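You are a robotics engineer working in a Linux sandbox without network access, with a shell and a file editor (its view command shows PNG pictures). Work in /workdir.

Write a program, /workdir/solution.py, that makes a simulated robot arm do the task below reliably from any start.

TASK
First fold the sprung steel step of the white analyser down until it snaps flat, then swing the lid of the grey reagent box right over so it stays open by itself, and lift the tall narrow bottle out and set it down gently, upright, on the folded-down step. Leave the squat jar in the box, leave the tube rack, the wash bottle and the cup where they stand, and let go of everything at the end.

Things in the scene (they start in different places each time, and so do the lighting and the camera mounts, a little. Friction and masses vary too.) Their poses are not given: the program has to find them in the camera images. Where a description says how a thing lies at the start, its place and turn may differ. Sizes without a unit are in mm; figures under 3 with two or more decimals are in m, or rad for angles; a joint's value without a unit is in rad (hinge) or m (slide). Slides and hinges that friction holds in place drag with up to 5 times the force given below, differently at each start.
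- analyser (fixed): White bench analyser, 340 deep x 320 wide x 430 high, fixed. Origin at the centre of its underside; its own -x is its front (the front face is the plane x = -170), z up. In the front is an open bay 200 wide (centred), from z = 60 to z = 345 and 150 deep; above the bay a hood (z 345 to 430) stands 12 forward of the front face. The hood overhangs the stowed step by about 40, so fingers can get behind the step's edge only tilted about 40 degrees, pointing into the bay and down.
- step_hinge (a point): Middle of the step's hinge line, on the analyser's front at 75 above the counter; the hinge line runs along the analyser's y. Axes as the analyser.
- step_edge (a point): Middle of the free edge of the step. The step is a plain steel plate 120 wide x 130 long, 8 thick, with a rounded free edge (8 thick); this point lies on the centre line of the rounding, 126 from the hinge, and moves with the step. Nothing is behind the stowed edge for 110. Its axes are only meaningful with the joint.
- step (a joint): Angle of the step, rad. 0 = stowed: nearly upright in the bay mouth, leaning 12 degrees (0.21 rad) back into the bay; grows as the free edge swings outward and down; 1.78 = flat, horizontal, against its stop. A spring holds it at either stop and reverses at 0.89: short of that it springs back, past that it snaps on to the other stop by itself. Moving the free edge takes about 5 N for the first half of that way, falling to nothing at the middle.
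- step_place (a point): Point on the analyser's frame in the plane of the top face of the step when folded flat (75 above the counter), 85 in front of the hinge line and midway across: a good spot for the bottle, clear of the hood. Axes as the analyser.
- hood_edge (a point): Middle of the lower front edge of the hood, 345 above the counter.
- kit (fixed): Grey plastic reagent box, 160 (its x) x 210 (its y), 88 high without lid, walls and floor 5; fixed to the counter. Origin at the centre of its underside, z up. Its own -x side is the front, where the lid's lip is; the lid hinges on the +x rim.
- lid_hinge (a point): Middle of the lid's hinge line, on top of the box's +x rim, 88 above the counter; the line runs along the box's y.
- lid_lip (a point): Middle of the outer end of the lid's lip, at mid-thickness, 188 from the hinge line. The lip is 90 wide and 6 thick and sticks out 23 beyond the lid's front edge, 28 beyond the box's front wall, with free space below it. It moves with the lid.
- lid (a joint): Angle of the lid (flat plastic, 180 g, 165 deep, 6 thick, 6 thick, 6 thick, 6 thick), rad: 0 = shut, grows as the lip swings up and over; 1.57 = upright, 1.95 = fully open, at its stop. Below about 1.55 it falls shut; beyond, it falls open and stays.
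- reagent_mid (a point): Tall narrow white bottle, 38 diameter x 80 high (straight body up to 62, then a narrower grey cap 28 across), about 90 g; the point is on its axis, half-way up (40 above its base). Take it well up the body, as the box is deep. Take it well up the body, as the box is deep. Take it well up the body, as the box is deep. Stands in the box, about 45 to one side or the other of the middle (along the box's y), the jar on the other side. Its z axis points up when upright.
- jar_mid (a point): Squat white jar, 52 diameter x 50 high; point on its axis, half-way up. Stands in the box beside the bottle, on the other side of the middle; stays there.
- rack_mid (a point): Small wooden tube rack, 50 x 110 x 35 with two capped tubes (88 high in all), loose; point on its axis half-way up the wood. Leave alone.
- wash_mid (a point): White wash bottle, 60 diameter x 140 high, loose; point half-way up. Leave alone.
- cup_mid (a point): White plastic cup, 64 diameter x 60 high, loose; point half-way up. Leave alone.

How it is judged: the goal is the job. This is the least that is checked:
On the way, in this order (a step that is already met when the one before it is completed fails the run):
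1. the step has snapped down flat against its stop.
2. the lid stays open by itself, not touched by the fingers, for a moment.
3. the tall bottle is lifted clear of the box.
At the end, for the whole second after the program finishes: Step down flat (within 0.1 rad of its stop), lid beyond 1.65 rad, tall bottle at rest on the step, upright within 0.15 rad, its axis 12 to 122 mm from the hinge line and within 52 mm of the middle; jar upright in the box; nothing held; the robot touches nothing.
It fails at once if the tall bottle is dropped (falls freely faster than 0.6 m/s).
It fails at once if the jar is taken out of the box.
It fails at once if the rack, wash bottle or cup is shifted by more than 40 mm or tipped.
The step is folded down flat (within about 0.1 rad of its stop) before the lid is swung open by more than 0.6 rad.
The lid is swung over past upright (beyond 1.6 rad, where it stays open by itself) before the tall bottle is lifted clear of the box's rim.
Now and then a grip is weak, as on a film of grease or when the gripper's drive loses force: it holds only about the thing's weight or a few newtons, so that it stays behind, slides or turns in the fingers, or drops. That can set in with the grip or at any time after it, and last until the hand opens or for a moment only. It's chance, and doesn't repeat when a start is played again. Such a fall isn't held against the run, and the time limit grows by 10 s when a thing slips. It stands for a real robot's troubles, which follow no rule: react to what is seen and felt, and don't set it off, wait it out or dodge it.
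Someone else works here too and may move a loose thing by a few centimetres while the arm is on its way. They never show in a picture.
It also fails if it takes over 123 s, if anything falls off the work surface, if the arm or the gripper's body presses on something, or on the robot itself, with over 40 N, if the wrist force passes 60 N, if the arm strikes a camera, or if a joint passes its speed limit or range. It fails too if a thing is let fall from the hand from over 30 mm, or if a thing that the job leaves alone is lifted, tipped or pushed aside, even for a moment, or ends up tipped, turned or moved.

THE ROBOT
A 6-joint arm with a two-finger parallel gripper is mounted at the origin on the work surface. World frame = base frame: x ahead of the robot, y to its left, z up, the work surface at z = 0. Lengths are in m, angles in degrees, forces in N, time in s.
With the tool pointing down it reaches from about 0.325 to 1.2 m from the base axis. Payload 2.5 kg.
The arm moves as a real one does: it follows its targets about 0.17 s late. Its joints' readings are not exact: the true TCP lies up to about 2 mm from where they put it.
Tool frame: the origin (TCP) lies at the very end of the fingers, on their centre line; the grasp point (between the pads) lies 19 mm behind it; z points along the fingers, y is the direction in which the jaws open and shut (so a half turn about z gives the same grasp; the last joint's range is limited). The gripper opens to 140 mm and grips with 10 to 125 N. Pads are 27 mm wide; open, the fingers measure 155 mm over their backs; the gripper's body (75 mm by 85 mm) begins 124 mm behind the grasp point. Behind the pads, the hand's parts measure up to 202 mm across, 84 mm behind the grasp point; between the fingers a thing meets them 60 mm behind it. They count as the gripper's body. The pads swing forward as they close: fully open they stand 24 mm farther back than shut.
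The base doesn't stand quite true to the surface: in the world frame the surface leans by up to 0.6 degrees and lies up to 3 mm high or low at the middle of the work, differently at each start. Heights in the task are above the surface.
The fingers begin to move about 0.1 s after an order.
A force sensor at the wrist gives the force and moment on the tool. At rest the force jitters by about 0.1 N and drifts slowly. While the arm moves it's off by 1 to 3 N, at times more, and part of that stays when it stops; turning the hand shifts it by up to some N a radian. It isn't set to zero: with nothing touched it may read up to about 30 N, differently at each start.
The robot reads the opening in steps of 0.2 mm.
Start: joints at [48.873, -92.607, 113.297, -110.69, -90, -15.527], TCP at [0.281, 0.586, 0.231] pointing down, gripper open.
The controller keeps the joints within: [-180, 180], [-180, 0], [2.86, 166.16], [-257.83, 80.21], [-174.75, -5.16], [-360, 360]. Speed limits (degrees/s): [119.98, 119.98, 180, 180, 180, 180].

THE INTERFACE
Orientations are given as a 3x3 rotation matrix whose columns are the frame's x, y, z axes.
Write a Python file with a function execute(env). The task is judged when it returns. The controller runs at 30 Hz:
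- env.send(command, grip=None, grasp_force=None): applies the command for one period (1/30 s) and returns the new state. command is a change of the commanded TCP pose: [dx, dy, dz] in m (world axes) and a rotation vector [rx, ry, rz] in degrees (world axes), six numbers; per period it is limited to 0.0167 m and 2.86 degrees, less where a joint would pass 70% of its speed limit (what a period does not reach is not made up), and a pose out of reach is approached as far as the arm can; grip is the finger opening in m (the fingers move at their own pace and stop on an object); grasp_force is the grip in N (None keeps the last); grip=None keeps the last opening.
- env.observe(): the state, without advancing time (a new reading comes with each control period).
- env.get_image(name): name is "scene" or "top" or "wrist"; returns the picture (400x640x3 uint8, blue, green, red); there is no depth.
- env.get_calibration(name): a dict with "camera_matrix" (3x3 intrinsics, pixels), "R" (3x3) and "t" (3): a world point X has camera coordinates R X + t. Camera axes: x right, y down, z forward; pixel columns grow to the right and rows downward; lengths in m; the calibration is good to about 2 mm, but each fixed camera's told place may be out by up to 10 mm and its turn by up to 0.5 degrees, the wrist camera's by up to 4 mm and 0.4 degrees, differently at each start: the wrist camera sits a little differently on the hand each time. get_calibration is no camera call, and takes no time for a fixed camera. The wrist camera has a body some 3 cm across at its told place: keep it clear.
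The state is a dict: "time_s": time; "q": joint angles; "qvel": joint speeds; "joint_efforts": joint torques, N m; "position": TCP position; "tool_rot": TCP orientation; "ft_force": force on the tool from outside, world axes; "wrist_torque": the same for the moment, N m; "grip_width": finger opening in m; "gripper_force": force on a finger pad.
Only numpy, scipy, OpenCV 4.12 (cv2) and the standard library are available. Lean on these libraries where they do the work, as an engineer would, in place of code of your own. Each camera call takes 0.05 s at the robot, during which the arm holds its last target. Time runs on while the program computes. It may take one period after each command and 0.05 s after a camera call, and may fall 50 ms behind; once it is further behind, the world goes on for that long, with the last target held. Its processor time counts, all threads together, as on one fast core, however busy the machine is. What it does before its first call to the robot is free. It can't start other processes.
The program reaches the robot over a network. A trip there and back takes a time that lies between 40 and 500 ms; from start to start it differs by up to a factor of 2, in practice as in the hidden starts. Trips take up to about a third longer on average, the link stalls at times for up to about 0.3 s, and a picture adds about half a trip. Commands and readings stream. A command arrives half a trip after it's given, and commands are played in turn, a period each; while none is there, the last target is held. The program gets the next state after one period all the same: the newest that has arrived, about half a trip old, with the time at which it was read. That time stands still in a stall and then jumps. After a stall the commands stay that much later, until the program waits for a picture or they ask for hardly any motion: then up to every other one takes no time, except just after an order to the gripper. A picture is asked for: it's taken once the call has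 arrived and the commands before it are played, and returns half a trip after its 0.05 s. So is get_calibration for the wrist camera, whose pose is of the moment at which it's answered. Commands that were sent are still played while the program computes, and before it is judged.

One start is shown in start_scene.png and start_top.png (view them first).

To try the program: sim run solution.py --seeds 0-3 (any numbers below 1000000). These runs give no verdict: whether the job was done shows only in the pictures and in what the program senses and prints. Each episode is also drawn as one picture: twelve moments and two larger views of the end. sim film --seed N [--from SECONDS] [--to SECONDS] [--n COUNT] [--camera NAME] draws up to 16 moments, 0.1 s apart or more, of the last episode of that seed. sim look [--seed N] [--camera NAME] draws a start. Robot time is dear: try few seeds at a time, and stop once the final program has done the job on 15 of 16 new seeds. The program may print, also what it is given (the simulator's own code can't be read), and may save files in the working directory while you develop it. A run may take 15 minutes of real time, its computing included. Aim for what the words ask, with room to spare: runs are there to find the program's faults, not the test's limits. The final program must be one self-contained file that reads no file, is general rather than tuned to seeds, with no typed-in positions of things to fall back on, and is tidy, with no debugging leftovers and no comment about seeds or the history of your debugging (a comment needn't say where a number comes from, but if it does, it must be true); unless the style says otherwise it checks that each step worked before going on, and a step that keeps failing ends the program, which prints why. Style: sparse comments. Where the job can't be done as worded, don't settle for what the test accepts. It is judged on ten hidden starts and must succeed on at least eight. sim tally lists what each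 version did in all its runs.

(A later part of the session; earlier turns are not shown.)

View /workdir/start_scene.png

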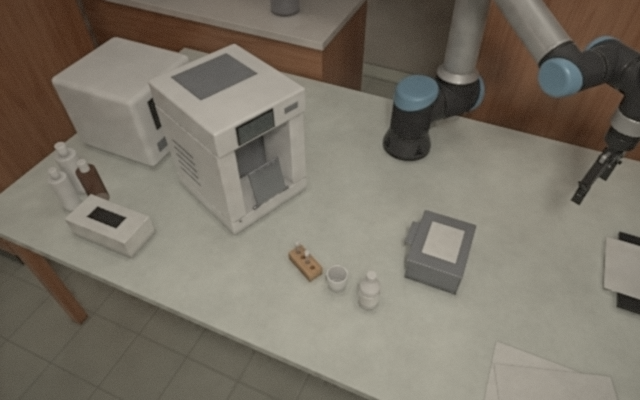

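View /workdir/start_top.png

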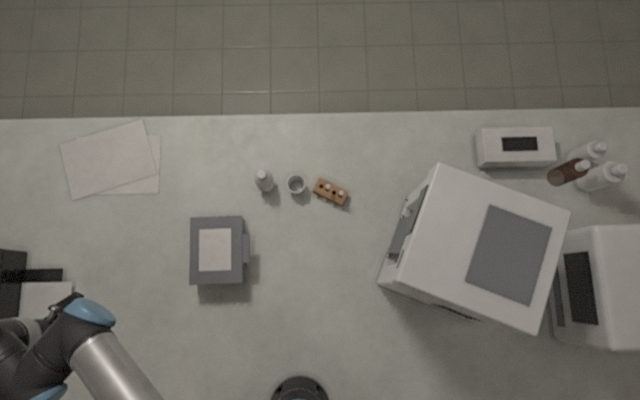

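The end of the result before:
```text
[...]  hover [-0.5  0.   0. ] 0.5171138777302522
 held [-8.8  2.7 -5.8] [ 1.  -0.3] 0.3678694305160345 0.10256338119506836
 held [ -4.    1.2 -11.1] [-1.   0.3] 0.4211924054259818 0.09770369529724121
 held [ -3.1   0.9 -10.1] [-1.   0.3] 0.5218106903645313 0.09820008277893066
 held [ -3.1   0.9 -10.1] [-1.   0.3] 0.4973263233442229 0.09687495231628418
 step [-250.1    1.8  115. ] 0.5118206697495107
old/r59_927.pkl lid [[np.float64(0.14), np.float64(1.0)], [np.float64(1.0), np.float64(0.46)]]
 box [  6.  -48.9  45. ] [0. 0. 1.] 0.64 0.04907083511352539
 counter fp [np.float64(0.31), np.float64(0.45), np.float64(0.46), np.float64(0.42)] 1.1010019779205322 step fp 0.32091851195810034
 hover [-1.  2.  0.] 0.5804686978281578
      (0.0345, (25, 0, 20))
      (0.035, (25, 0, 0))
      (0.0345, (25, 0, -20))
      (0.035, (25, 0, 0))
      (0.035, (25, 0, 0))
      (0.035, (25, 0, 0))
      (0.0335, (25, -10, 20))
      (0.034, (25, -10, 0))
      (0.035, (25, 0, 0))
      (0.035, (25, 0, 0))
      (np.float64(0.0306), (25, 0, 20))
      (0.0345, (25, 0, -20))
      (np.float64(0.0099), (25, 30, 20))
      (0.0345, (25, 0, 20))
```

```bash
cd /workdir; sim run dev.py --seeds 3-5,7
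```

```text
seed 3: ran (55.15 s, 0.94 s of it while the program computed)
  peaks (forces smoothed over 0.04 s; joint_speed as a share of its limit): {'wrist_N': 10.32, 'joint_speed': 0.35}
  printed:
     19.2 s  the step is flat
     31.1 s  the lid is open
     52.9 s  the bottle stands on the step
    log r45_766
seed 4: ran (60.98 s, 0.9 s of it while the program computed)
  peaks (forces smoothed over 0.04 s; joint_speed as a share of its limit): {'wrist_N': 13.86, 'joint_speed': 0.51}
  printed:
     21.0 s  the step is flat
     33.3 s  the lid is open
     58.4 s  the bottle stands on the step
    log r55_770
seed 5: ran (55.18 s, 0.85 s of it while the program computed)
  peaks (forces smoothed over 0.04 s; joint_speed as a share of its limit): {'wrist_N': 10.87, 'joint_speed': 0.35}
  printed:
     19.4 s  the step is flat
     31.3 s  the lid is open
     53.0 s  the bottle stands on the step
    log r48_727
seed 7: ran (55.78 s, 0.97 s of it while the program computed)
  peaks (forces smoothed over 0.04 s; joint_speed as a share of its limit): {'wrist_N': 10.41, 'joint_speed': 0.55}
  printed:
     19.2 s  the step is flat
     31.2 s  the lid is open
     53.5 s  the bottle stands on the step
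    log r53_955
seed 3 drawn, picture: /workdir/pics/film_24_3.png
seed 4 drawn, picture: /workdir/pics/film_24_4.png
seed 5 drawn, picture: /workdir/pics/film_24_5.png
seed 7 drawn, picture: /workdir/pics/film_24_7.png
4 run
```

```bash
cd /workdir; mv d/r* old/; cat > drop.py <<'E'

_route, _send = Job.route, Robot.send
_D = dict(path=None, done=False)
def _route2(self, held):
    poses = _route(self, held)
    if not _D['done']:
        k = FR[int(self.box.yaw * 10) % len(FR)]; _D['path'] = poses[k][0]; print('test drop at waypoint', k)
    return poses
def _send2(self, p, R):
    _send(self, p, R)
    if _D['path'] is not None and not _D['done'] and np.linalg.norm(p - _D['path']) < .02:
        _D['done'] = True; _D['n'] = 0; self.grip(.055)
    if _D['done']:
        _D['n'] += 1
        if _D['n'] == 8: self.grip(0)
Job.route, Robot.send = _route2, _send2
_fb = Job.find_bottle
def _fb2(self):
    b = _fb(self); print('found', b, self.robot.state['time_s']); return b
Job.find_bottle = _fb2
E
(cat solution.py; echo "FR=[2,4,6]"; cat drop.py dbg.py) > devdrop.py; sim run devdrop.py --seeds 8-10
```

```text
seed 8: ran (51.72 s, 1.42 s of it while the program computed)
  peaks (forces smoothed over 0.04 s; joint_speed as a share of its limit): {'wrist_N': 7.26, 'joint_speed': 0.46}
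  printed:
     20.0 s  the step is flat
     32.1 s  the lid is open
    test drop at waypoint 4
     44.9 s  the bottle has slipped out
    found Bottle(middle=array([0.4821, 0.1933, 0.0181]), axis=array([-0.8039, -0.5948,  0.    ]), score=np.float64(0.4435172688084773)) 48.6
    Stopped: there is no room to grip the bottle
    log r55_823
seed 9: ran (51.7 s, 2.05 s of it while the program computed)
  peaks (forces smoothed over 0.04 s; joint_speed as a share of its limit): {'wrist_N': 7.14, 'joint_speed': 0.45}
  printed:
     19.0 s  the step is flat
     31.0 s  the lid is open
    test drop at waypoint 4
     43.2 s  the bottle has slipped out
    found Bottle(middle=array([ 0.5409, -0.0626,  0.0179]), axis=array([-0.0436, -0.999 ,  0.    ]), score=np.float64(0.4546384603797325)) 49.25
    Stopped: there is no room to grip the bottle
    log r59_980
seed 10: ran (53.35 s, 1.33 s of it while the program computed)
  peaks (forces smoothed over 0.04 s; joint_speed as a share of its limit): {'wrist_N': 6.52, 'joint_speed': 0.44}
  printed:
     20.6 s  the step is flat
     32.7 s  the lid is open
    test drop at waypoint 4
     45.9 s  the bottle has slipped out
    found Bottle(middle=array([ 0.4375, -0.0617,  0.0202]), axis=array([-0.999 ,  0.0436,  0.    ]), score=np.float64(0.5197609828197501)) 50.2083
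    Stopped: there is no room to grip the bottle
    log r50_958
seed 8 drawn, picture: /workdir/pics/film_27_8.png
seed 9 drawn, picture: /workdir/pics/film_27_9.png
seed 10 drawn, picture: /workdir/pics/film_27_10.png
3 run
```

```bash
cd /workdir; python3 -c "
import glob,pickle,cv2,numpy as np
Ls=[pickle.load(open(f'd/{f}.pkl','rb')) for f in ['r55_823','r59_980','r50_958']]
print([len(L['views']) for L in Ls])
cv2.imwrite('m0.png',cv2.convertScaleAbs(np.vstack([np.hstack([L['views'][-1][0],L['end'][0][0],L['end'][1][0]]) for L in Ls]),alpha=1.3))"; sim film --seed 10 --from 43 --to 50 --n 12 --camera scene
```

View /workdir/m0.png

```text
[8, 9, 8]
picture: /workdir/pics/part_0_10.png
```

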